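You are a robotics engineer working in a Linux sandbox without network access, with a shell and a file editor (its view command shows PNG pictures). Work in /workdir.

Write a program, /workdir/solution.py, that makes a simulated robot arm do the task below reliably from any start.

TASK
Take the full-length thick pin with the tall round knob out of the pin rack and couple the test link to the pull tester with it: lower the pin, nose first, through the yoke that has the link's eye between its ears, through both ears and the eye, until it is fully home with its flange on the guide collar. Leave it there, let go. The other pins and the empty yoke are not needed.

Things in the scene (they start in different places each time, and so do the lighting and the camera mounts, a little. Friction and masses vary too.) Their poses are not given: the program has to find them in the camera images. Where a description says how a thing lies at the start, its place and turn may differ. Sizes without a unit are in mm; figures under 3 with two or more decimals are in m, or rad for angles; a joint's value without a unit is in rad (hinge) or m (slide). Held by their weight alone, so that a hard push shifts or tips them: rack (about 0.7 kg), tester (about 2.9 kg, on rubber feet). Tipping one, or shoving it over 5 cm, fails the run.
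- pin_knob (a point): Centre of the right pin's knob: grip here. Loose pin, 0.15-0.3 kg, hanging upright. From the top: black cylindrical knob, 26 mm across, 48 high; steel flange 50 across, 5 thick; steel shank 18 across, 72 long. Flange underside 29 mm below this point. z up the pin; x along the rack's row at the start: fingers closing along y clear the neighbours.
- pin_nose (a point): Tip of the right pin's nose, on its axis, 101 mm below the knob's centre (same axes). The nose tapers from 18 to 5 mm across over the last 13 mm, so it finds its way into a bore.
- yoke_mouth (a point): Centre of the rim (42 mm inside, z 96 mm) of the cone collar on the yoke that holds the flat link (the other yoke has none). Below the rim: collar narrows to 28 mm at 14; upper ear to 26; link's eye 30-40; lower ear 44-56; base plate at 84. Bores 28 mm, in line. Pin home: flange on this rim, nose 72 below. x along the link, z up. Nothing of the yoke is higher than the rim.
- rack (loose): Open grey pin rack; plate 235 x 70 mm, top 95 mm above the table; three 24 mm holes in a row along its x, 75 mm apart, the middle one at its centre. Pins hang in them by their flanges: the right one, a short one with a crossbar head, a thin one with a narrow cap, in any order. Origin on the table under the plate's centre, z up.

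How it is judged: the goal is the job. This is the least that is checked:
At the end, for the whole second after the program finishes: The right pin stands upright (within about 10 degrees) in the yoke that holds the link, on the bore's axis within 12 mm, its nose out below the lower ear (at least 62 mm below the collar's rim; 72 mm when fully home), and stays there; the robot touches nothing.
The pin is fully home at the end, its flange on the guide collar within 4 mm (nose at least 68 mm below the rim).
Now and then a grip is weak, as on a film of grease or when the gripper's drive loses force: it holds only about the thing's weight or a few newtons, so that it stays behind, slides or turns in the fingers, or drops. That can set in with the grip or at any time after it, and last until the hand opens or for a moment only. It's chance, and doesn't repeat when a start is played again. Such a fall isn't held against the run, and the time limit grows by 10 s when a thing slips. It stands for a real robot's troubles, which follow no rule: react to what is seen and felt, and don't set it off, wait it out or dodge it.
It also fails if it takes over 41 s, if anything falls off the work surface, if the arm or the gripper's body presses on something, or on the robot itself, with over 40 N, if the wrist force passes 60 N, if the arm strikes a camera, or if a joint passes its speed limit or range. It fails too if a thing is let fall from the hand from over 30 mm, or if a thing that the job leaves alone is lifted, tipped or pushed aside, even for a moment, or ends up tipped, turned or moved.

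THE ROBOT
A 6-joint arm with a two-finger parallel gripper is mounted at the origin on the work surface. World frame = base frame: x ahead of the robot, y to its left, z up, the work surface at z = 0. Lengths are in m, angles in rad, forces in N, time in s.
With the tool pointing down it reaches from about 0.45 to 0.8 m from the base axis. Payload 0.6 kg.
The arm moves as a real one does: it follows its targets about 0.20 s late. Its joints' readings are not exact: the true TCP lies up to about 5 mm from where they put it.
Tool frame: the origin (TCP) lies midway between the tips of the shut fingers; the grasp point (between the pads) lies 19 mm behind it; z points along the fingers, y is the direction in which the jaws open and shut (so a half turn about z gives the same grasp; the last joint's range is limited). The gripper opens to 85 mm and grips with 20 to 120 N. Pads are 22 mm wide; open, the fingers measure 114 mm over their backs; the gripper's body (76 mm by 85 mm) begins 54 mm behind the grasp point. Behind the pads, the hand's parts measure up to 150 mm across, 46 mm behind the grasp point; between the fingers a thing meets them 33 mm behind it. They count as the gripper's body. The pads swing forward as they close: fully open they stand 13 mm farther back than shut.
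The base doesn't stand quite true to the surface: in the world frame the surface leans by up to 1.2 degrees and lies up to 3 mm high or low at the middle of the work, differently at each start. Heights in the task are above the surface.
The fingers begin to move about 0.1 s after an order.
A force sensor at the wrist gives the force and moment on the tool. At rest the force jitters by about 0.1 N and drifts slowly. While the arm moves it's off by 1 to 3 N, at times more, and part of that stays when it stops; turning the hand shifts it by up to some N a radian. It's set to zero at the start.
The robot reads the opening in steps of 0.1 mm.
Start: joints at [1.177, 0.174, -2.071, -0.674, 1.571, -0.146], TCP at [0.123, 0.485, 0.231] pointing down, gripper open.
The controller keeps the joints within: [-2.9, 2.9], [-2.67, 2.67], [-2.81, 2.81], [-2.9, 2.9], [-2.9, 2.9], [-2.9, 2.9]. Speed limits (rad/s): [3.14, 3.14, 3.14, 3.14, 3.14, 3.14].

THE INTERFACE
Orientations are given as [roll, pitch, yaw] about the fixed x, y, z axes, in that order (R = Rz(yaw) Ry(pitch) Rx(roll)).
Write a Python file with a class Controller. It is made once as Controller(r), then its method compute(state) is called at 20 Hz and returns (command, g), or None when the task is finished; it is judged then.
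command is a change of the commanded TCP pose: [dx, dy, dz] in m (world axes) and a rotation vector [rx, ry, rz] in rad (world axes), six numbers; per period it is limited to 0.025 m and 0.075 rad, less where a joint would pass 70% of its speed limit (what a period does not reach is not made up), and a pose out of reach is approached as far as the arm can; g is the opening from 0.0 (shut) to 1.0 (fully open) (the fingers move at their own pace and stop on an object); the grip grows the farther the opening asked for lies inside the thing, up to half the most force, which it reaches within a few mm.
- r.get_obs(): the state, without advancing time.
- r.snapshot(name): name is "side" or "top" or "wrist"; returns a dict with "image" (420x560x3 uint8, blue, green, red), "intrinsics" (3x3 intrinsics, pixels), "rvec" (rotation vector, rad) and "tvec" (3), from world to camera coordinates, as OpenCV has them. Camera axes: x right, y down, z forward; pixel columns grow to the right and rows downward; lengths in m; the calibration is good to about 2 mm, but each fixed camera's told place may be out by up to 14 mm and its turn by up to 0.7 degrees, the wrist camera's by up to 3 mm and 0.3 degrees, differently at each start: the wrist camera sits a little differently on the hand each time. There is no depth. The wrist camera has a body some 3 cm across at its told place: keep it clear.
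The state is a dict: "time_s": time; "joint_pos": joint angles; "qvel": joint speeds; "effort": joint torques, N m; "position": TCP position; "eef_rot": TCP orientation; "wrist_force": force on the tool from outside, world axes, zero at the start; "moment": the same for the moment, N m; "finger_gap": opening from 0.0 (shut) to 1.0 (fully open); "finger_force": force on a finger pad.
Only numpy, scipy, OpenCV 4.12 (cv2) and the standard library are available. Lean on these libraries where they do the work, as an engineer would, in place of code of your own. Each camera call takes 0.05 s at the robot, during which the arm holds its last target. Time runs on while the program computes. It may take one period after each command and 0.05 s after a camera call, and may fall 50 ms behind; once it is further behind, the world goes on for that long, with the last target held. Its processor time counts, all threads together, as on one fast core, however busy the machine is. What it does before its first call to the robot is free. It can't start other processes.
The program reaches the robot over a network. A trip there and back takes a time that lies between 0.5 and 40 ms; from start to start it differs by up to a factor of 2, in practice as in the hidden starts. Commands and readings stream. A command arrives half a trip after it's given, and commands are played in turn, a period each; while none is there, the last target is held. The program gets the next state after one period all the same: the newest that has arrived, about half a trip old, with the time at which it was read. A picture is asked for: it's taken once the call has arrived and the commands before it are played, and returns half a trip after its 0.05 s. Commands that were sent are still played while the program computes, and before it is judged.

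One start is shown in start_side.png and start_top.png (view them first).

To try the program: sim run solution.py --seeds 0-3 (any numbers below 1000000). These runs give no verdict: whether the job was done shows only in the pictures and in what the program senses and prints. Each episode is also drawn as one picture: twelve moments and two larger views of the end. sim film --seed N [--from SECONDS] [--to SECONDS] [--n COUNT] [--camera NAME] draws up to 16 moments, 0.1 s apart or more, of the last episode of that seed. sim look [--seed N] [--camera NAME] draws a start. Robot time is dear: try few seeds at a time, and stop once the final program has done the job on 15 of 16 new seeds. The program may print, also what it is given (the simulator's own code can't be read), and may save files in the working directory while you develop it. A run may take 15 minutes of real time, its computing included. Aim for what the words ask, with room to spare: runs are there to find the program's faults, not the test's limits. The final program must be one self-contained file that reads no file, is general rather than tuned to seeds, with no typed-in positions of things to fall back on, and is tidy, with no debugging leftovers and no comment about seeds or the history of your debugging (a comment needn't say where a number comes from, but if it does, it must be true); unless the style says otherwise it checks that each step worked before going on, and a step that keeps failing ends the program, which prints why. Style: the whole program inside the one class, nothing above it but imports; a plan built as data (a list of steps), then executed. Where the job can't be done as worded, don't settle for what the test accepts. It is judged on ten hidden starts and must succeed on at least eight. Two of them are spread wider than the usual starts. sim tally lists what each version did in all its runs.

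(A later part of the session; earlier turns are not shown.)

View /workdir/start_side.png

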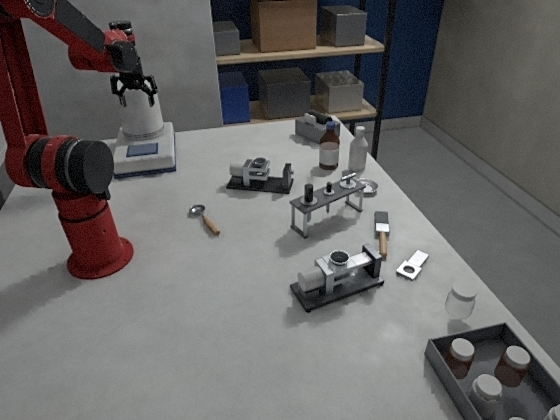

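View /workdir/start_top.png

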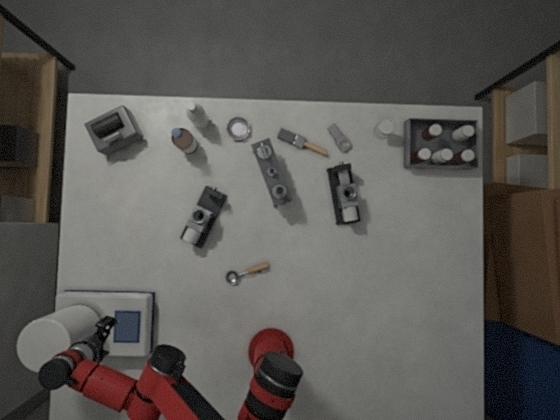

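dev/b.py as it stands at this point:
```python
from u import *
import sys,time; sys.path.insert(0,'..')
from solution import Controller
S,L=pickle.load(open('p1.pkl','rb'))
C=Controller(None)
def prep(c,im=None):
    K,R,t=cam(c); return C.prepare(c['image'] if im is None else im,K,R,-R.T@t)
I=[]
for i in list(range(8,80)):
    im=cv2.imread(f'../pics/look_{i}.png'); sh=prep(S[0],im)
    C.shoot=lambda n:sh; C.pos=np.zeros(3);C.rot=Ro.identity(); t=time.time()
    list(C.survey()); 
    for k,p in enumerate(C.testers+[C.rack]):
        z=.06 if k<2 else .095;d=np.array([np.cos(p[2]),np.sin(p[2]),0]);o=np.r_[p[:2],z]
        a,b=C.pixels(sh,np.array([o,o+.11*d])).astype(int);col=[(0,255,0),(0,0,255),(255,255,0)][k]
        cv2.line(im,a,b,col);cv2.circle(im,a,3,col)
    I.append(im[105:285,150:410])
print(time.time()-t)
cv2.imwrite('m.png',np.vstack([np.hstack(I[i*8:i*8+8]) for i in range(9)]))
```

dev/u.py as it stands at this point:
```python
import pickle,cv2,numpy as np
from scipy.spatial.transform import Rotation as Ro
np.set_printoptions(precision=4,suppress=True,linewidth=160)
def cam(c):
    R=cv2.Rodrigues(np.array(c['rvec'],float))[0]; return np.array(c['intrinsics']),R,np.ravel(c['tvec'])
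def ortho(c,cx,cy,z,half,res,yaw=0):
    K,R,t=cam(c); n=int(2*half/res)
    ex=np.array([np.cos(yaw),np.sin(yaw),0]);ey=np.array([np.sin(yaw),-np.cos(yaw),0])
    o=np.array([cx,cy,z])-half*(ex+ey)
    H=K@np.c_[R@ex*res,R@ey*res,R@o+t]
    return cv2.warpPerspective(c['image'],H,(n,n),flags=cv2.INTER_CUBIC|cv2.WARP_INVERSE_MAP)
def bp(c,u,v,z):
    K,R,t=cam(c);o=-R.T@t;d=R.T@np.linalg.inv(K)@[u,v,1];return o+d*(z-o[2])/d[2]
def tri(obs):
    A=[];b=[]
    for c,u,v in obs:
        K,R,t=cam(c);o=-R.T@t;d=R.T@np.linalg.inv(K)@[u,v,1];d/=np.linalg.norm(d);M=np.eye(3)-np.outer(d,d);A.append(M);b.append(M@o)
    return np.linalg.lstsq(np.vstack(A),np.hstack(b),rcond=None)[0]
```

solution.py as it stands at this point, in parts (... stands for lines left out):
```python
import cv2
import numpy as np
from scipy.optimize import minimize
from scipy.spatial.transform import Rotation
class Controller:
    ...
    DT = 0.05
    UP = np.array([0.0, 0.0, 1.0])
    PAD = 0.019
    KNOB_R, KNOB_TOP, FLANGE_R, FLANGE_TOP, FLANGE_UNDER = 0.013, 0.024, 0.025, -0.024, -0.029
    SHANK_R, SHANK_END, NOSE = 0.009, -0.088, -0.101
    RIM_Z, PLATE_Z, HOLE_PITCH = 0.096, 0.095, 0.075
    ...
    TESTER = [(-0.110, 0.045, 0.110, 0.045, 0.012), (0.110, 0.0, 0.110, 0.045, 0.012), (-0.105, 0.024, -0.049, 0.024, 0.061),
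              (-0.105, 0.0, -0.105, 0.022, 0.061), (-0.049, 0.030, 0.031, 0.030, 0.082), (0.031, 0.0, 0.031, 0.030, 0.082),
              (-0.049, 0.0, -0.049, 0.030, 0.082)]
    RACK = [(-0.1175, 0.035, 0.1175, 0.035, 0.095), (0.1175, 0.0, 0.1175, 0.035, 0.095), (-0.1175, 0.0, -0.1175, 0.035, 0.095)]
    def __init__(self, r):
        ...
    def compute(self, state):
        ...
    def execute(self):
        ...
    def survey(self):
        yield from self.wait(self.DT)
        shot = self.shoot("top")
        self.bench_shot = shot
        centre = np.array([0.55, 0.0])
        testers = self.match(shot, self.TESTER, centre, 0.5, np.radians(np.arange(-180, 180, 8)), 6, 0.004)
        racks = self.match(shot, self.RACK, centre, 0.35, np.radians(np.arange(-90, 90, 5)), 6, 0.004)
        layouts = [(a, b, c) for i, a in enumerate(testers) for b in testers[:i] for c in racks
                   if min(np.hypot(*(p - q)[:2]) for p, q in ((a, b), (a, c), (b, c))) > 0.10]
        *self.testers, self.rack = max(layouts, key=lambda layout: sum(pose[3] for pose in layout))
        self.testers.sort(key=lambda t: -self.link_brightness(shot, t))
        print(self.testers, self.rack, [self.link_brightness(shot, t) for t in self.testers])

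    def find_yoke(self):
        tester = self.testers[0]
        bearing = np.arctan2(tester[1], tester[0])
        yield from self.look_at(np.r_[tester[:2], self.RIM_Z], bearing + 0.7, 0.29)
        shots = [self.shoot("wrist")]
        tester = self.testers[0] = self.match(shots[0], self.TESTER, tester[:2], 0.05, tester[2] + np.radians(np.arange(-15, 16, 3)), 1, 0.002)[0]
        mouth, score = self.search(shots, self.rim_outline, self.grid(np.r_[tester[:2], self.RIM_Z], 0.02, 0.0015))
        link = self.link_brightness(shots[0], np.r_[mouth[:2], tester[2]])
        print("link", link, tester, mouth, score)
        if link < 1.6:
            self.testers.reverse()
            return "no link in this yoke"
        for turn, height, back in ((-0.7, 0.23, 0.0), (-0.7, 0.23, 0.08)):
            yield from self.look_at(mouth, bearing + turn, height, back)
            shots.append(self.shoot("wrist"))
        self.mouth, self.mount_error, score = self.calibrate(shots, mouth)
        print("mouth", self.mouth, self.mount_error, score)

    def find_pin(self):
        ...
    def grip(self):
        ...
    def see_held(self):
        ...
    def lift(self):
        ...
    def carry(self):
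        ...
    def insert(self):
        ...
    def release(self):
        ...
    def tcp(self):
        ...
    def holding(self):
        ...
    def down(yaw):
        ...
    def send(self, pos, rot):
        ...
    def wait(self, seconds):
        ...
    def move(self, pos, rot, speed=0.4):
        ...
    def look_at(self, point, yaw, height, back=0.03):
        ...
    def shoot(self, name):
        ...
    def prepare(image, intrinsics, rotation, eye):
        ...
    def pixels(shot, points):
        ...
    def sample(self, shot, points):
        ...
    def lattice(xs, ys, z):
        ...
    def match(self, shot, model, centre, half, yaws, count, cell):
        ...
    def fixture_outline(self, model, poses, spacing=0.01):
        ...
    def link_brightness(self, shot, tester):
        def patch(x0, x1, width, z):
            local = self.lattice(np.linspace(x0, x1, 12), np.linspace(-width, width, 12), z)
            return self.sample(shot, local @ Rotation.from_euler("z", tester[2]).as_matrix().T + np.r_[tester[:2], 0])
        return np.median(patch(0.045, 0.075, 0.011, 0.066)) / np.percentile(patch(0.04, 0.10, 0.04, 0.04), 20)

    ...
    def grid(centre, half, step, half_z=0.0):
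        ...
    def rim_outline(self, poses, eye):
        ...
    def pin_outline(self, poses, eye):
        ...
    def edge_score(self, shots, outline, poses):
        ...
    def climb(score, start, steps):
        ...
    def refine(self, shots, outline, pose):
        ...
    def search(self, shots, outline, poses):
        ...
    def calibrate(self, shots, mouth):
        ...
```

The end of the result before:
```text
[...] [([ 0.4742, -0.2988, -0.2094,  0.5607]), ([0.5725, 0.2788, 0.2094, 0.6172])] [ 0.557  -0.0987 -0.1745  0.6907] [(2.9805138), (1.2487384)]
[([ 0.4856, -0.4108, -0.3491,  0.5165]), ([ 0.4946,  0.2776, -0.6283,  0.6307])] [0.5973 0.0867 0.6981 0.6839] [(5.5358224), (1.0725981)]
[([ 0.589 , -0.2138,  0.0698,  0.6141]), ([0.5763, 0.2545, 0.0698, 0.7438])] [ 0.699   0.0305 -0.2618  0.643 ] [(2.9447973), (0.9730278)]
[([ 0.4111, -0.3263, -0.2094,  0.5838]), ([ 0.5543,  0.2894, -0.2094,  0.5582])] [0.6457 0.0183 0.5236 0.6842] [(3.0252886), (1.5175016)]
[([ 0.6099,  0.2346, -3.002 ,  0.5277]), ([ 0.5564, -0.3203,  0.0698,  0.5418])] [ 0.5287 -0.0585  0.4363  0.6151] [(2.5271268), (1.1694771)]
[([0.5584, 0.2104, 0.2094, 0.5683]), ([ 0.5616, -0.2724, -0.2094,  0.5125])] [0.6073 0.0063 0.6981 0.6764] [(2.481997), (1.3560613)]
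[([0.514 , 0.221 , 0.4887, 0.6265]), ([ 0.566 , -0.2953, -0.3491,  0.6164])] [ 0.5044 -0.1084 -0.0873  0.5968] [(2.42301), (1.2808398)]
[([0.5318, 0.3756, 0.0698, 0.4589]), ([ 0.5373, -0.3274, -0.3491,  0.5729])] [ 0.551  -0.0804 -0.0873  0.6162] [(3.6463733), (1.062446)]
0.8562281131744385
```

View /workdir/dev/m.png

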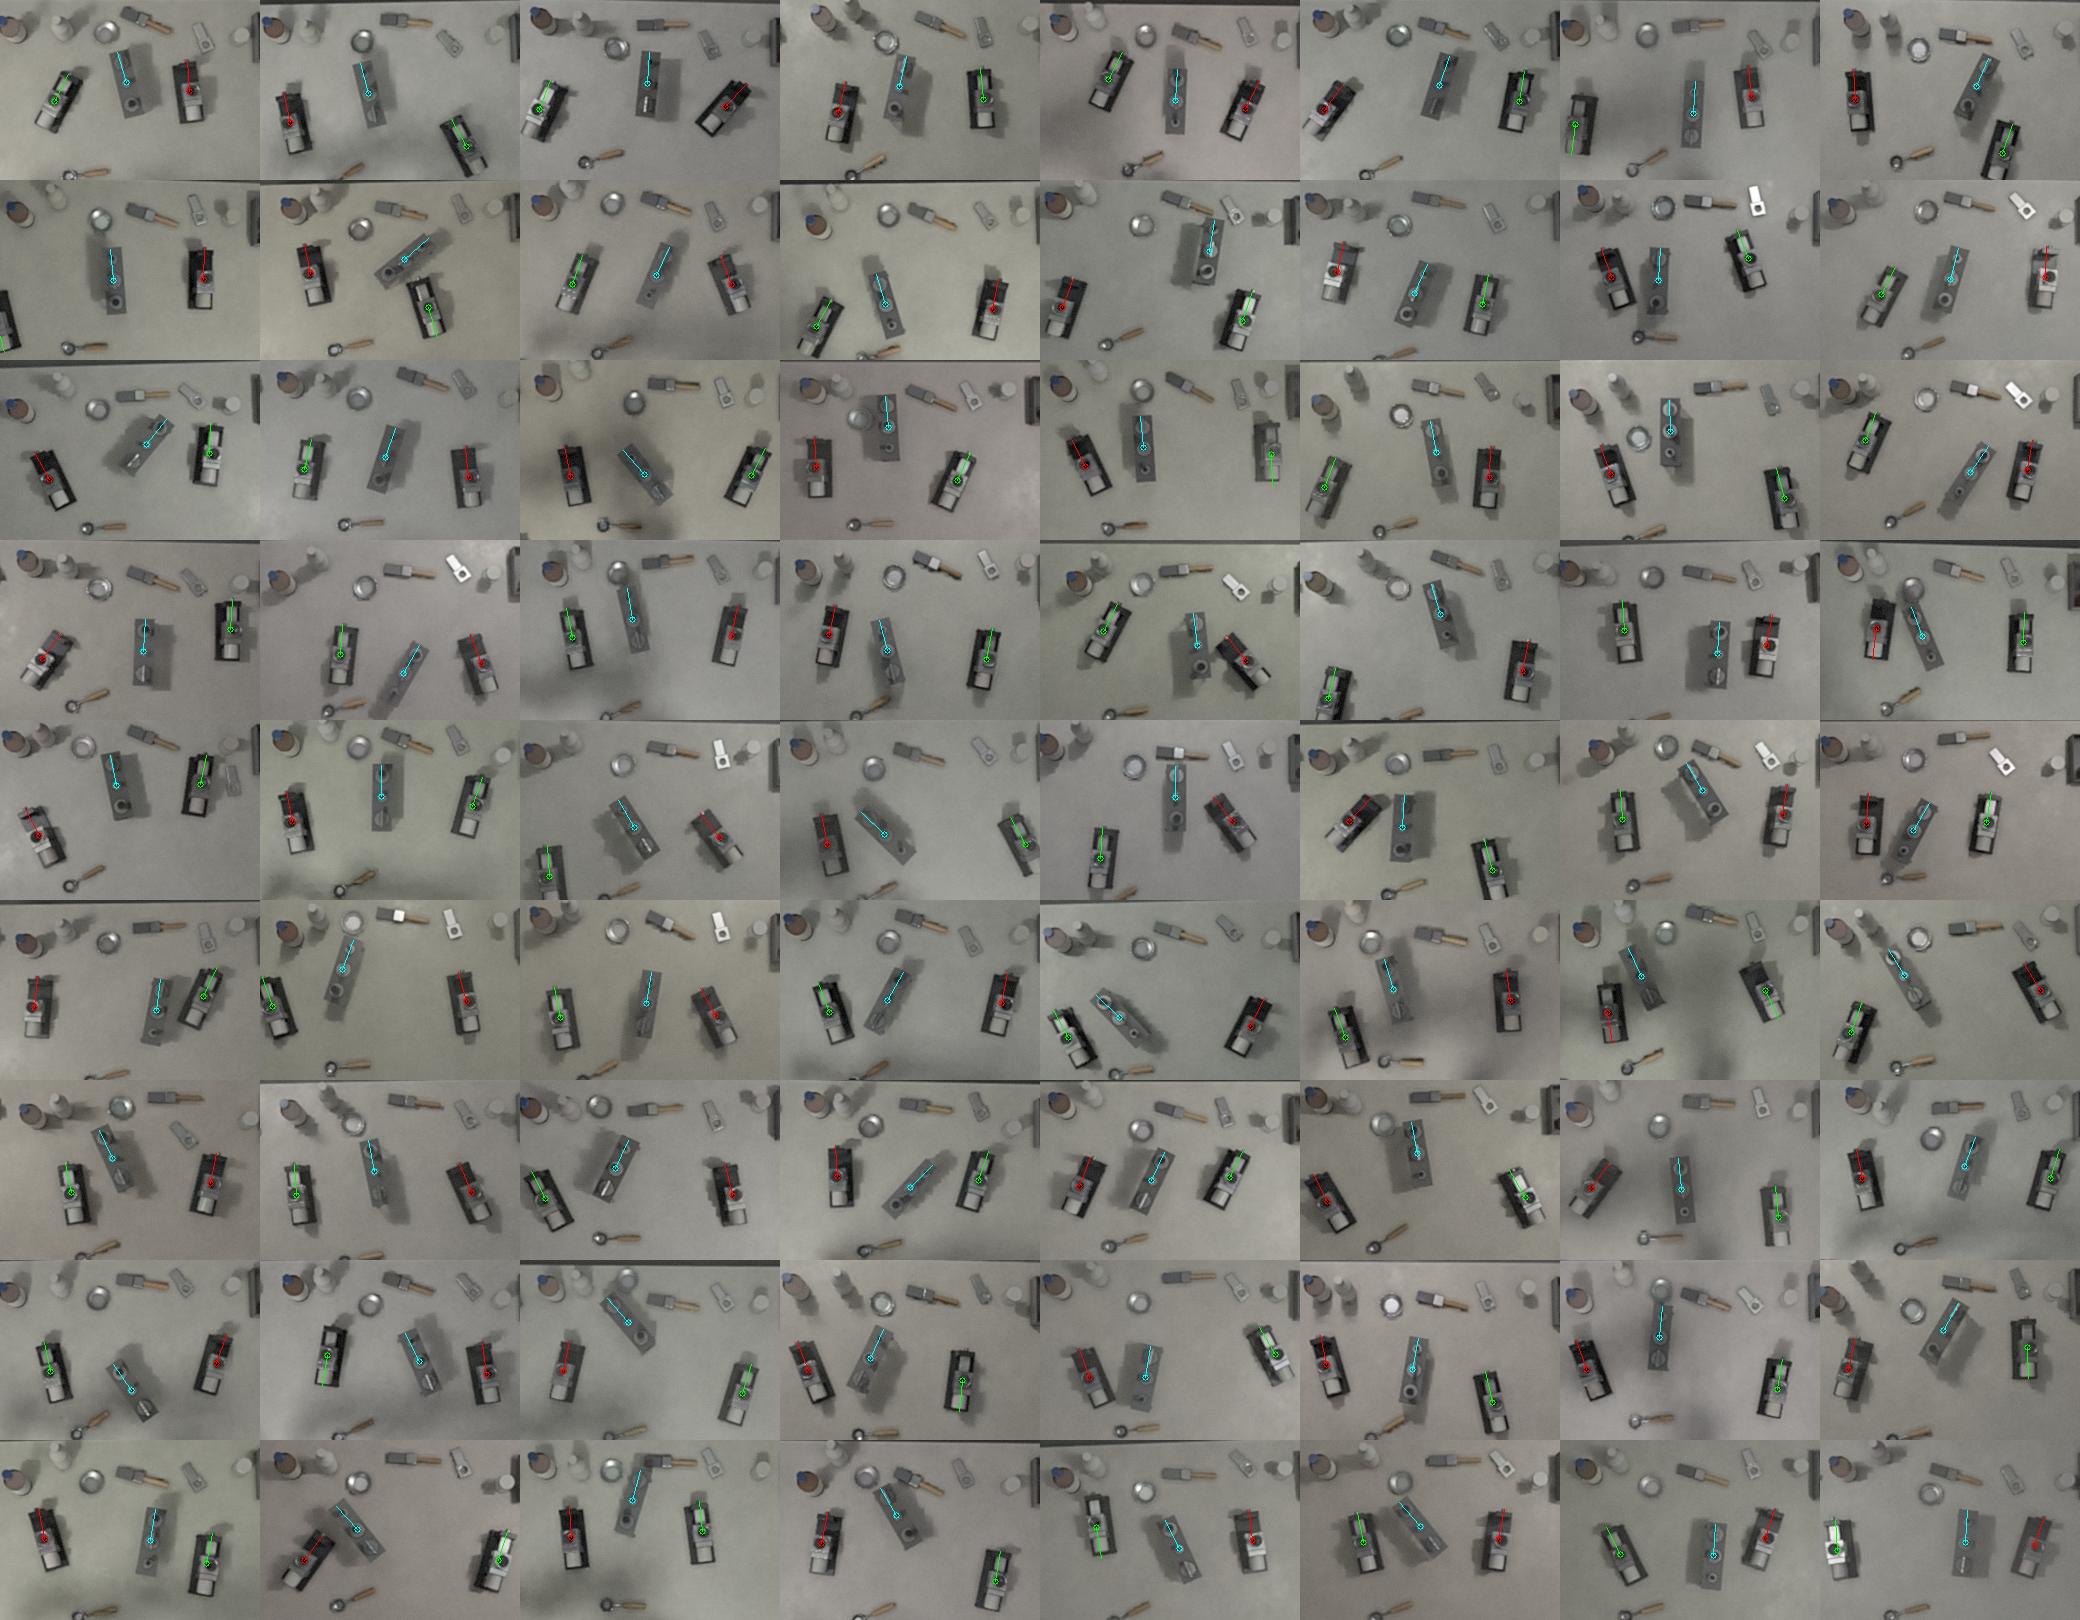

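```bash
cd /workdir; cat > dev/edit4.py <<'E'
s=open('/workdir/solution.py').read()
def rep(a,b):
    global s
    assert a in s,a
    s=s.replace(a,b)
rep("np.arange(-180, 180, 8)","np.arange(-90, 90, 6)")
rep("tester[2] + np.radians(np.arange(-15, 16, 3))","tester[2] + np.radians(np.r_[-9:10:3, 171:190:3])")
rep("return np.median(patch(0.045, 0.075, 0.011, 0.066)) / np.percentile(patch(0.04, 0.10, 0.04, 0.04), 20)",
"""ends = [np.median(patch(side * 0.05, side * 0.075, 0.011, 0.066)) for side in (1, -1)]
        return min(ends) / np.percentile(patch(-0.105, 0.105, 0.042, 0.012), 10)""")
open('/workdir/solution.py','w').write(s)
E
python3 dev/edit4.py
cat > dev/wrap.py <<'E'

import pickle,time,os
np.set_printoptions(precision=4,suppress=True,linewidth=200)
_Base=Controller
class Rec:
    def __init__(s,r,o): s.r=r;s.o=o
    def get_obs(s): return s.r.get_obs()
    def snapshot(s,n):
        c=s.r.snapshot(n); s.o.shots.append(dict(c,name=n,st=s.o.state,mount=s.o.mount_error.copy())); return c
class Controller(_Base):
    def __init__(s,r):
        s.shots=[];s.log=[]; super().__init__(Rec(r,s))
    def compute(s,st):
        out=super().compute(st); out=s.meddle(st,out); s.log.append((st,out))
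        if out is None or (st['time_s']>40 and len(s.log)%20==0):
            if not hasattr(s,'fn'): s.fn='/workdir/dev/rec/%04d.pkl'%int(abs(s.shots[0]['intrinsics'][0][2])*1000%10000)
            pickle.dump((s.shots,s.log,{k:v for k,v in s.__dict__.items() if k in('mouth','knob','rack','testers','pin','bench')}),open(s.fn,'wb'))
            if out is None: print('REC',s.fn)
        return out
    def meddle(s,st,out): return out
E
mkdir -p dev/rec; cat solution.py dev/wrap.py > dev/t.py; (cd dev; python3 b.py | sed 's/.*\] \[(*np.float32//;s/np.float32//' | tr '\n' ' '); sim run dev/t.py --seeds 0-2
```

```text
(5.863629), (1.1649215)] (3.7425525), (1.4909552)] (4.842168), (1.1144497)] (3.951577), (2.2465754)] (4.185405), (1.269659)] (3.9173765), (1.5278128)] (2.9288008), (0.9976699)] (3.863235), (1.2749549)] (4.4964037), (1.7056483)] (4.021528), (1.6764132)] (2.563747), (1.293857)] (3.2164564), (1.1743448)] (5.765514), (1.2298454)] (2.6220953), (1.6385643)] (5.316485), (1.060536)] (2.4236965), (1.6560127)] (6.2520137), (1.0443555)] (2.7903864), (1.0915806)] (3.6632526), (1.2418972)] (3.9565568), (1.1146939)] (2.0268817), (0.93089515)] (2.5943258), (1.0197366)] (3.4946778), (1.114664)] (3.610116), (1.0199947)] (4.5203147), (2.668538)] (2.7151797), (1.4323227)] (3.2073321), (0.96453434)] (3.73347), (0.97662985)] (3.4451811), (1.860181)] (5.797888), (1.2050232)] (3.2440126), (2.1811132)] (4.655443), (0.89835006)] (3.8994966), (2.3977115)] (2.830011), (1.3953565)] (2.4639945), (1.3300922)] (2.21092), (1.0196888)] (2.8404412), (1.1542716)] (4.07411), (1.8439639)] (3.068836), (1.3064203)] (5.732377), (0.9731703)] (2.92961), (1.3720477)] (3.9942422), (1.0380809)] (2.3736894), (1.3633407)] (7.358662), (1.201272)] (6.5945463), (1.1186672)] (5.1800027), (1.0677602)] (4.612123), (1.0663952)] (6.3015323), (0.96838826)] (5.159634), (1.0919486)] (3.5425515), (1.0159857)] (3.1072235), (1.9449471)] (3.2729864), (1.9031212)] (5.8072705), (1.2200255)] (4.480231), (1.2217641)] (2.3381727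), (1.0755128)] (3.5176733), (1.5589465)] (4.62936), (0.92734814)] (7.624371), (1.3024561)] (2.365663), (1.0473292)] (3.263076), (1.1944001)] (3.1062748), (1.0721867)] (3.2604885), (0.98012453)] (4.429632), (1.2097692)] (2.501039), (1.4767087)] (3.5854895), (1.5225551)] (4.549232), (1.1125876)] (2.9395158), (0.8694868)] (2.9666073), (1.9835534)] (2.7591186), (1.4193192)] (2.7526407), (1.3005761)] (2.5917165), (1.4173201)] (2.2261033), (1.0321473)] 0.4937729835510254 seed 0: ran (20.44 s, 0.52 s of it while the program computed)
  peaks (forces smoothed over 0.04 s; joint_speed as a share of its limit): {'wrist_N': 7.95, 'joint_speed': 0.45}
  printed:
    [array([ 0.561 ,  0.2431, -0.5236,  0.597 ]), array([ 0.5918, -0.245 ,  0.1047,  0.681 ])] [ 0.6201 -0.0143  0.2618  0.7426] [np.float32(5.8225174), np.float32(1.1695049)]
      0.1 s  survey: done
    link 4.1879735 [ 0.5511  0.2369 -0.4712  0.5939] [0.5534 0.2342 0.0971] 0.5602899649490912
    [0.5534 0.2342 0.0971] 0.5605299649139245
    [0.5525 0.2372 0.0966] 0.5153750815739234
    [0.5511 0.2384 0.1002] 0.6581018856416146
    mouth [0.5546 0.2372 0.1027] [-0.0003 -0.0023 -0.0007] 0.5153750815739234
      6.2 s  find yoke: done
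    [ 0.6094 -0.0129  0.2443  0.7791] [(array([ 0.5366, -0.0313,  0.1248]), np.float64(0.5315846567042172)), (array([ 0.6221, -0.0099,  0.1362]), np.float64(0.4000150527106598)), (array([0.6759, 0.016 , 0.1246]), np.float64(0.21190352456178516))]
    [ 0.5375 -0.0317  0.126 ] 0.6143298720940947
    knob [ 0.5375 -0.0315  0.1263] 0.5585822981782258
      9.2 s  find pin: done
    24.631088992974238 59.204310178756714 [ 3.5134 -3.3056  2.2985]
    held [ 0.0003 -0.     -0.0162] [ 0.0004  0.0002 -0.017 ] 0.2987519234418869 [ 3.5134 -3.3056  2.2985]
     11.2 s  grip: done
    held [ 0.0003 -0.     -0.0162] [ 0.0007  0.0003 -0.0171] 0.270005838945508 [ 3.5569 -2.9291 -2.7247]
     12.6 s  lift: done
    held [ 0.0003 -0.     -0.0162] [ 0.0004  0.0002 -0.017 ] 0.31344245867803694 [ 3.6283 -3.1721 -2.8009]
     14.2 s  carry: done
    seat [ 0.0016  0.0002 -0.0009] [-1.0014 -0.5332  5.8983]
    seat [ 0.0025  0.0006 -0.0011] [-2.0089 -1.0289 10.4455]
     17.4 s  insert: done
    home [ 0.0011 -0.001  -0.0048] 0.5709275333676487
     19.1 s  release: done
    REC /workdir/dev/rec/6988.pkl
seed 1: ran (21.94 s, 0.42 s of it while the program computed)
  peaks (forces smoothed over 0.04 s; joint_speed as a share of its limit): {'wrist_N': 9.64, 'joint_speed': 0.51}
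  printed:
    [array([ 0.3784, -0.2734,  0.4189,  0.6416]), array([0.4735, 0.36  , 0.2094, 0.6485])] [0.5682 0.0711 0.2618 0.707 ] [np.float32(3.6793146), np.float32(1.6571077)]
      0.1 s  survey: done
    link 2.4907832 [ 0.3875 -0.2913  0.4712  0.6152] [ 0.3882 -0.2913  0.0956] 0.5300188790385921
    [ 0.388  -0.2915  0.0936] 0.5378666011927028
    [ 0.3943 -0.2898  0.0959] 0.48017839106420673
    [ 0.3928 -0.2896  0.0971] 0.5873631598427892
    mouth [ 0.3917 -0.2936  0.0979] [ 0.0027 -0.003  -0.001 ] 0.48017839106420673
      7.1 s  find yoke: done
    [0.5828 0.0542 0.2443 0.6006] [(array([0.5096, 0.0376, 0.1249]), np.float64(0.24079656144604086)), (array([0.5829, 0.0547, 0.1195]), np.float64(0.7471958907321096)), (array([0.6521, 0.0742, 0.1298]), np.float64(0.3678387085412396))]
    [0.5823 0.0536 0.1201] 0.5672331053763628
    knob [0.5831 0.0544 0.1227] 0.5838254821021109
     10.6 s  find pin: done
    24.631088992974238 59.10045683383942 [-3.8002 -0.7097  1.855 ]
    held [-0.      0.0003 -0.0162] [-0.0005  0.0003 -0.0165] 0.3096447495743632 [-3.8002 -0.7097  1.855 ]
     12.5 s  grip: done
    held [-0.      0.0003 -0.0162] [-0.0007  0.0002 -0.0171] 0.22500725104473532 [-3.1571 -0.4284 -2.7474]
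     13.9 s  lift: done
    held [-0.      0.0003 -0.0162] [-0.0003  0.0002 -0.0182] 0.3074715643655509 [-3.43   -0.3581 -2.6588]
     15.8 s  carry: done
    seat [ 0.0015 -0.0009 -0.0001] [-0.7616  0.9173  6.6187]
    seat [ 0.0024 -0.0018 -0.0001] [-1.1535  1.2687 12.0173]
     18.9 s  insert: done
    home [ 0.0022 -0.0021 -0.0023] 0.5444975311402231
     20.6 s  release: done
    REC /workdir/dev/rec/6988.pkl
seed 2: ran (20.46 s, 0.49 s of it while the program computed)
  peaks (forces smoothed over 0.04 s; joint_speed as a share of its limit): {'wrist_N': 7.87, 'joint_speed': 0.46}
  printed:
    [array([ 0.5226,  0.3712, -0.4189,  0.5435]), array([ 0.5431, -0.3006, -0.733 ,  0.6783])] [ 0.621  -0.0142 -0.0873  0.8463] [np.float32(4.6617007), np.float32(1.2116476)]
      0.1 s  survey: done
    link 3.9046676 [ 0.5102  0.368  -0.4189  0.5533] [0.5132 0.3665 0.095 ] 0.5466366198224326
    [0.5132 0.3664 0.0947] 0.5485058831671874
    [0.5103 0.3685 0.0961] 0.5452819996513426
    [0.5094 0.3687 0.0956] 0.5751068500181039
    mouth [0.5128 0.3695 0.0973] [-0.0012 -0.0024 -0.0007] 0.5452819996513426
      5.9 s  find yoke: done
    [ 0.6111 -0.0135 -0.0698  0.8393] [(array([ 0.5364, -0.0085,  0.1242]), np.float64(0.2584064300172031)), (array([ 0.6109, -0.0149,  0.1219]), np.float64(0.6362745406106114)), (array([ 0.6861, -0.0208,  0.1249]), np.float64(0.3166043141158298))]
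    [ 0.6102 -0.0152  0.1215] 0.5715143909212201
    knob [ 0.6103 -0.0151  0.1215] 0.5986881896154955
      9.2 s  find pin: done
    24.631088992974238 59.33510184288025 [-1.8509 -0.9171  2.699 ]
    held [ 0.      0.0002 -0.016 ] [-0.0011 -0.0006 -0.0164] 0.283058771135984 [-1.8509 -0.9171  2.699 ]
     11.2 s  grip: done
    held [ 0.      0.0002 -0.016 ] [-0.001  -0.0007 -0.017 ] 0.3029063551686704 [-1.2528 -1.0728 -2.4728]
     12.6 s  lift: done
    held [ 0.      0.0002 -0.016 ] [-0.001  -0.0007 -0.0165] 0.3119622100610286 [-1.4442 -0.7287 -2.3739]
     14.6 s  carry: done
    seat [0.0014 0.0005 0.0015] [-0.9882 -0.4347  5.2437]
    seat [0.0022 0.001  0.0014] [-1.5055 -1.1006  9.8603]
     17.4 s  insert: done
    home [ 0.0001  0.0011 -0.0021] 0.5386565946042537
     19.1 s  release: done
    REC /workdir/dev/rec/6988.pkl
seed 0 drawn, picture: /workdir/pics/film_5_0.png
seed 1 drawn, picture: /workdir/pics/film_5_1.png
seed 2 drawn, picture: /workdir/pics/film_5_2.png
3 run
```

View /workdir/pics/film_5_1.png

```bash
cd /workdir/dev; cat > show.py <<'E'
from u import *
import sys
S,L,D=pickle.load(open(sys.argv[1],'rb'))
I=[cv2.convertScaleAbs(s['image'],alpha=1.4) for s in S]
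for i,s in zip(I,S): cv2.putText(i,'%.1f'%s['st']['time_s'],(5,20),0,.6,(0,255,255))
I=I[int(sys.argv[2]) if len(sys.argv)>2 else 0:][:16]
while len(I)%4: I.append(I[0]*0)
cv2.imwrite('m.png',np.vstack([np.hstack(I[i:i+4]) for i in range(0,len(I),4)]))
E
python3 show.py rec/6988.pkl; python3 -c "
from u import *
S,L,D=pickle.load(open('rec/6988.pkl','rb'))
for st,o in L[-215:-1:2]: print('%.2f'%st['time_s'],st['position'],st['wrist_force'].round(1),'%.1f %.1f'%(st['finger_gap']*85,st['finger_force']),o[1], np.abs(st['qvel']).max().round(3))
"
```

View /workdir/dev/m.png

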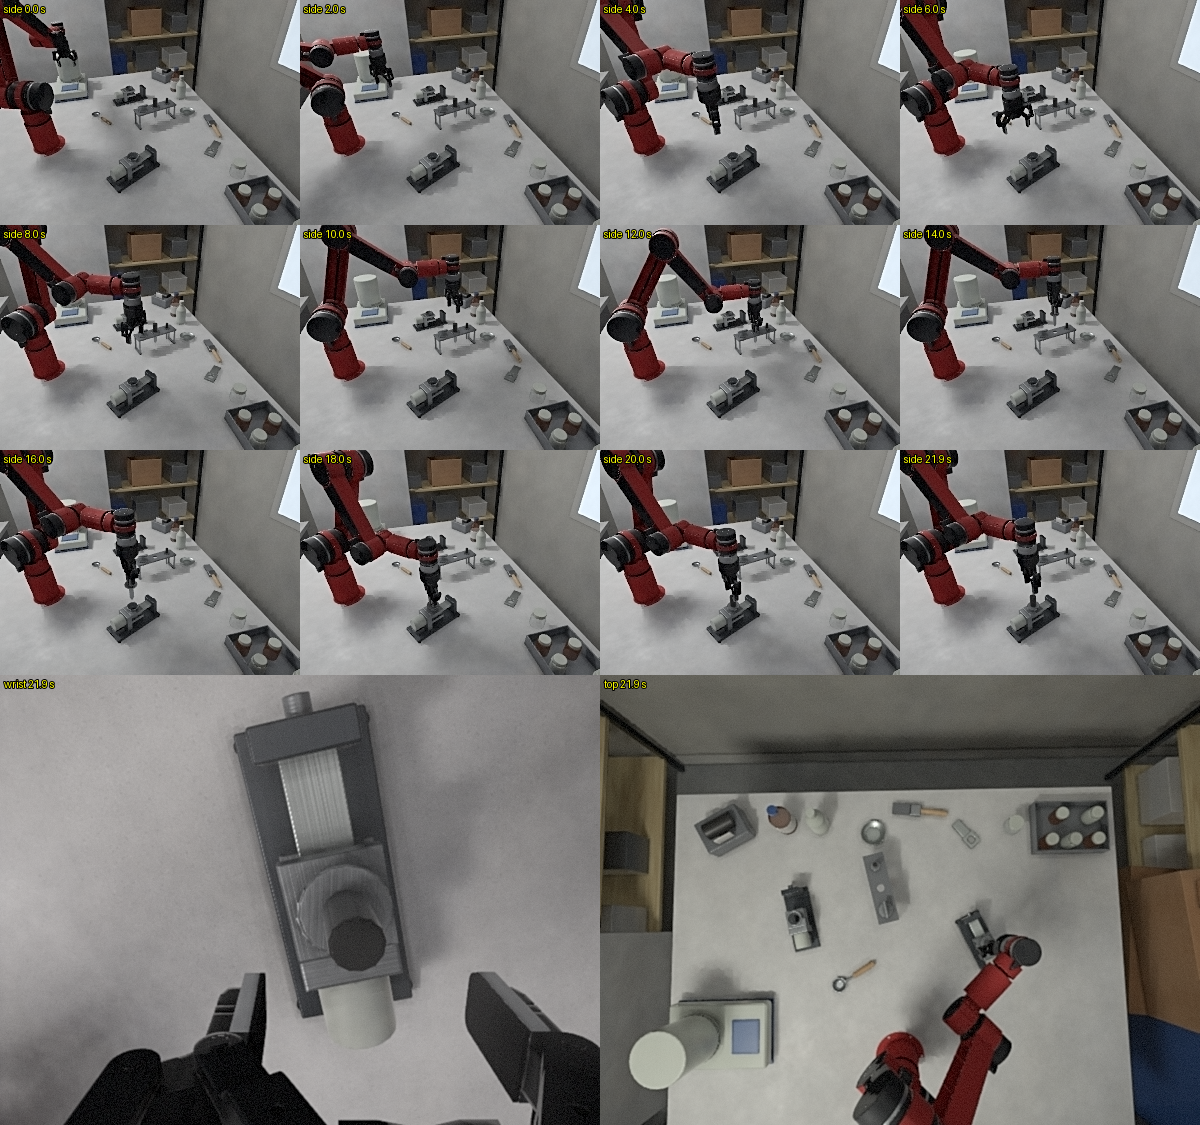

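```text
9.68 [0.5642 0.0428 0.2879] [-3.  -0.8  1.4] 85.0 0.0 1.0 0.334
9.78 [0.5664 0.0444 0.2735] [-3.3 -1.1  1.3] 85.0 0.0 1.0 0.533
9.88 [0.5701 0.0465 0.2533] [-3.1 -0.8  0.6] 85.0 0.0 1.0 0.685
9.98 [0.5742 0.0491 0.2298] [-3.   0.3 -0.7] 85.0 0.0 1.0 0.703
10.08 [0.5778 0.0515 0.2067] [-1.9 -0.4 -0.7] 85.0 0.0 1.0 0.609
10.18 [0.5803 0.0535 0.1882] [-3.1  0.3  0. ] 85.0 0.0 1.0 0.402
10.28 [0.5816 0.0546 0.1782] [-2.7 -0.8 -1. ] 85.0 0.0 1.0 0.19
10.38 [0.5832 0.055  0.1764] [-3.  -0.4 -0.1] 85.0 0.0 1.0 0.086
10.48 [0.5838 0.0551 0.1763] [-3.1 -0.3  0.2] 85.0 0.0 1.0 0.023
10.58 [0.5836 0.0552 0.1757] [-3.2 -0.3 -0.2] 85.0 0.0 0.7 0.009
10.73 [0.5836 0.0552 0.1753] [-3.3 -0.4 -0.1] 85.0 0.0 0.7 0.014
10.83 [0.584  0.0552 0.1742] [-3.5  0.1  0.4] 72.9 0.0 0.7 0.128
10.93 [0.584  0.0552 0.1685] [-3.2 -0.2  0.9] 60.1 0.0 0.7 0.251
11.03 [0.5836 0.0552 0.1577] [-3.8 -0.7  0.8] 59.5 0.0 0.7 0.365
11.13 [0.5833 0.0552 0.1445] [-3.4 -0.1 -0.1] 59.5 0.0 0.7 0.416
11.23 [0.583  0.0552 0.1306] [-3.4  0.1  0.1] 59.5 0.0 0.7 0.394
11.33 [0.5825 0.0552 0.1182] [-3.4  0.6 -0.4] 59.5 0.0 0.7 0.307
11.43 [0.582  0.0552 0.1097] [-3.9 -0.7 -1.3] 59.5 0.0 0.7 0.165
11.53 [0.5825 0.055  0.1072] [-3.1 -0.8 -0.3] 59.5 0.0 0.7 0.073
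11.63 [0.5831 0.0548 0.1069] [-3.4 -0.3 -0.1] 59.5 0.0 0.7 0.022
11.73 [0.5831 0.0547 0.1066] [-3.3 -0.5 -0.4] 59.5 0.0 0.0 0.009
11.83 [0.583  0.0546 0.1063] [-3.3 -0.4 -0.2] 59.5 0.0 0.0 0.005
11.93 [0.5829 0.0545 0.1061] [-3.2 -0.6 -0.2] 46.3 0.0 0.0 0.005
12.03 [0.5828 0.0545 0.106 ] [-3.  -0.6 -0.2] 31.4 0.0 0.0 0.002
12.13 [0.5831 0.0544 0.1062] [-4.8 -0.7  5.4] 24.6 60.1 0.0 0.053
12.23 [0.583  0.0544 0.1062] [-3.4 -0.5  1.1] 24.6 59.1 0.0 0.003
12.33 [0.583  0.0544 0.1062] [-3.4 -0.8  1.1] 24.6 59.1 0.0 0.003
12.43 [0.5831 0.0544 0.1062] [-3.7 -0.8  1.7] 24.6 59.1 0.0 0.003
12.53 [0.5831 0.0544 0.1062] [-3.8 -0.7  1.9] 24.6 59.1 0.0 0.002
12.68 [0.5831 0.0545 0.1062] [-3.7 -0.7  2.4] 24.6 59.1 0.0 0.004
12.78 [0.582  0.0544 0.1062] [-2.8 -0.5  0.1] 24.6 59.2 0.0 0.152
12.88 [0.5791 0.0545 0.1092] [-2.4 -0.3 -5. ] 24.6 59.0 0.0 0.282
12.98 [0.5807 0.0546 0.1228] [-2.5 -1.1 -2.3] 24.6 59.0 0.0 0.406
13.08 [0.581  0.0544 0.1387] [-3.7  0.5 -3.2] 24.6 59.0 0.0 0.532
13.18 [0.5812 0.0545 0.1567] [-3.2  0.4 -2.2] 24.6 59.0 0.0 0.572
13.28 [0.5816 0.0545 0.1753] [-2.6  0.5 -2.4] 24.6 59.0 0.0 0.554
13.38 [0.5818 0.0544 0.1919] [-3.5  0.2 -2.7] 24.6 59.0 0.0 0.465
13.48 [0.5819 0.0545 0.2046] [-3.9 -0.9 -1.8] 24.6 59.0 0.0 0.301
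13.58 [0.582  0.0545 0.2113] [-3.9 -0.6 -2. ] 24.6 59.0 0.0 0.137
13.68 [0.5817 0.0545 0.2131] [-3.1 -0.5 -2.8] 24.6 59.0 0.0 0.054
13.78 [0.5818 0.0545 0.2138] [-3.4 -0.3 -2.8] 24.6 59.0 0.0 0.019
13.88 [0.5821 0.0545 0.2146] [-3.2 -0.4 -2.7] 24.6 59.0 0.0 0.009
14.04 [0.5824 0.0545 0.2152] [-3.2 -0.3 -2.6] 24.6 59.0 0.0 0.009
14.14 [0.5819 0.0531 0.2159] [-2.9  0.6 -2.3] 24.6 59.0 0.0 0.089
14.24 [0.578  0.046  0.2161] [-2.9  0.6 -1.6] 24.6 59.0 0.0 0.246
14.34 [0.5705 0.032  0.2161] [-3.4  0.6 -1.9] 24.6 59.0 0.0 0.358
14.44 [0.56   0.012  0.2166] [-3.3  1.2 -3.4] 24.6 59.0 0.0 0.444
14.54 [ 0.5467 -0.0132  0.2171] [-3.   1.  -2.6] 24.6 59.0 0.0 0.542
14.64 [ 0.5311 -0.0425  0.2176] [-2.8  0.5 -1.8] 24.6 59.0 0.0 0.643
14.74 [ 0.5139 -0.0747  0.2182] [-3.3 -0.5 -2.1] 24.6 59.0 0.0 0.716
14.84 [ 0.4956 -0.1085  0.2186] [-3.1  0.3 -1.6] 24.6 59.0 0.0 0.767
14.94 [ 0.477  -0.1426  0.219 ] [-4.  -1.3 -3.3] 24.6 59.0 0.0 0.784
15.04 [ 0.4587 -0.1759  0.2194] [-3.2 -0.9 -2.3] 24.6 59.0 0.0 0.762
15.14 [ 0.4414 -0.2071  0.2197] [-3.6 -1.3 -2.2] 24.6 59.0 0.0 0.703
15.24 [ 0.4257 -0.235   0.2199] [-3.5 -1.  -3. ] 24.6 59.0 0.0 0.611
15.34 [ 0.4122 -0.2583  0.2201] [-3.9 -1.6 -3.6] 24.6 59.0 0.0 0.488
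15.44 [ 0.4021 -0.2761  0.2206] [-3.8 -1.7 -1.7] 24.6 59.0 0.0 0.341
15.54 [ 0.3958 -0.287   0.2206] [-4.2 -1.2 -2.5] 24.6 59.0 0.0 0.172
15.64 [ 0.3933 -0.291   0.2199] [-3.9 -0.8 -2.8] 24.6 59.1 0.0 0.069
15.74 [ 0.3927 -0.2922  0.2194] [-3.5  0.  -2.8] 24.6 59.1 0.0 0.025
15.84 [ 0.3925 -0.2927  0.2192] [-3.4 -0.4 -2.7] 24.6 59.1 0.0 0.008
15.99 [ 0.3925 -0.293   0.2189] [-3.6 -0.2 -2.4] 24.6 59.1 0.0 0.022
16.09 [ 0.3932 -0.2939  0.217 ] [-3.7 -1.  -1.9] 24.6 59.0 0.0 0.198
16.19 [ 0.3926 -0.2935  0.2105] [-3.7 -0.4 -2.7] 24.6 59.1 0.0 0.241
16.29 [ 0.3923 -0.2933  0.2034] [-3.1  0.  -2.3] 24.6 59.1 0.0 0.277
16.39 [ 0.3924 -0.2934  0.1967] [-3.1 -0.1 -2.4] 24.6 59.1 0.0 0.286
16.49 [ 0.3923 -0.2934  0.1897] [-3.7 -0.3 -2.5] 24.6 59.1 0.0 0.289
16.59 [ 0.3924 -0.2935  0.1828] [-3.5 -0.1 -2.4] 24.6 59.1 0.0 0.291
16.69 [ 0.3924 -0.2935  0.1759] [-2.9 -0.7 -2.1] 24.6 59.1 0.0 0.291
16.79 [ 0.3924 -0.2935  0.1689] [-3.5 -0.3 -2.5] 24.6 59.1 0.0 0.289
16.89 [ 0.3924 -0.2935  0.162 ] [-2.9 -0.4 -2.4] 24.6 59.1 0.0 0.289
16.99 [ 0.3925 -0.2935  0.155 ] [-3.7 -0.4 -1.9] 24.6 59.1 0.0 0.291
17.09 [ 0.3925 -0.2935  0.148 ] [-3.4 -0.4 -2.7] 24.6 59.1 0.0 0.29
17.19 [ 0.3925 -0.2935  0.141 ] [-3.3  0.3 -3.2] 24.6 59.1 0.0 0.284
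17.29 [ 0.3924 -0.2935  0.134 ] [-3.1 -0.8 -2.7] 24.6 59.1 0.0 0.277
17.39 [ 0.3923 -0.2934  0.1275] [-3.3 -0.9 -3.3] 24.6 59.1 0.0 0.225
17.49 [ 0.3922 -0.2933  0.1228] [-3.  -0.6 -2.7] 24.6 59.1 0.0 0.165
17.59 [ 0.3923 -0.2934  0.1197] [-3.3 -0.1 -2.6] 24.6 59.1 0.0 0.11
17.69 [ 0.3924 -0.2934  0.1176] [-3.2  0.1 -2.8] 24.6 59.1 0.0 0.074
17.79 [ 0.3924 -0.2935  0.1162] [-3.2 -0.1 -2.5] 24.6 59.1 0.0 0.049
17.89 [ 0.3924 -0.2935  0.1152] [-3.2 -0.1 -2.1] 24.6 59.1 0.0 0.037
17.99 [ 0.3923 -0.2934  0.1143] [-3.4 -0.2 -2.5] 24.6 59.1 0.0 0.036
18.09 [ 0.3923 -0.2934  0.1134] [-3.1 -0.6 -2.3] 24.6 59.1 0.0 0.032
18.19 [ 0.3923 -0.2934  0.1125] [-3.2 -0.5 -2.1] 24.6 59.1 0.0 0.032
18.29 [ 0.3923 -0.2934  0.1117] [-3.2 -0.5 -2.5] 24.6 59.1 0.0 0.03
18.39 [ 0.3923 -0.2933  0.1109] [-3.  -0.6 -2.5] 24.6 59.1 0.0 0.035
18.49 [ 0.3927 -0.2938  0.1107] [-3.9  0.   0.4] 24.6 59.4 0.0 0.037
18.59 [ 0.3931 -0.2943  0.1106] [-4.2  0.6  4. ] 24.6 59.7 0.0 0.039
18.69 [ 0.3936 -0.2947  0.1106] [-4.1  0.7  8. ] 24.6 60.2 0.0 0.036
18.79 [ 0.3939 -0.295   0.1106] [-4.7  0.9  9.1] 24.6 60.3 0.0 0.017
18.89 [ 0.394  -0.2951  0.1106] [-4.6  0.9  9.4] 24.6 60.3 0.8 0.004
18.99 [ 0.3941 -0.2951  0.1106] [-4.4  1.   9.4] 24.6 60.3 0.8 0.001
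19.09 [ 0.3921 -0.2932  0.1077] [-3.8 -0.2 -1.1] 37.8 0.0 0.8 0.011
19.19 [ 0.3923 -0.2935  0.1079] [-3.2 -0.7  0.1] 52.6 0.0 0.8 0.004
19.29 [ 0.3922 -0.2933  0.1077] [-3.1 -0.4 -0.4] 66.8 0.0 0.8 0.005
19.39 [ 0.3922 -0.2932  0.1076] [-2.9 -0.6 -0.5] 68.0 0.0 0.8 0.008
19.49 [ 0.3922 -0.2933  0.1077] [-2.9 -0.6 -0.1] 68.0 0.0 0.8 0.003
19.59 [ 0.3921 -0.2932  0.1075] [-3.2 -0.8 -0.2] 68.0 0.0 0.8 0.02
19.69 [ 0.3907 -0.2919  0.1079] [-4.  -0.7 -1.1] 68.0 0.0 0.8 0.236
19.79 [ 0.3909 -0.292   0.1166] [-2.4 -1.3 -1. ] 68.0 0.0 0.8 0.474
19.89 [ 0.3913 -0.2924  0.1314] [-3.3  0.4 -0.7] 68.0 0.0 0.8 0.678
19.99 [ 0.3917 -0.2927  0.1495] [-3.7 -0.7 -0.5] 68.0 0.0 0.8 0.723
20.09 [ 0.3921 -0.2931  0.167 ] [-3.6  0.1 -0.4] 68.0 0.0 0.8 0.601
20.19 [ 0.3923 -0.2933  0.1796] [-3.6  0.1  1. ] 68.0 0.0 0.8 0.332
20.29 [ 0.3919 -0.293   0.1846] [-3.2 -0.1 -0.3] 68.0 0.0 0.8 0.148
20.39 [ 0.3916 -0.2926  0.1857] [-3.  -0.4 -0.3] 68.0 0.0 0.8 0.053
20.49 [ 0.3917 -0.2928  0.1864] [-3.1 -0.3 -0.5] 68.0 0.0 0.8 0.02
```

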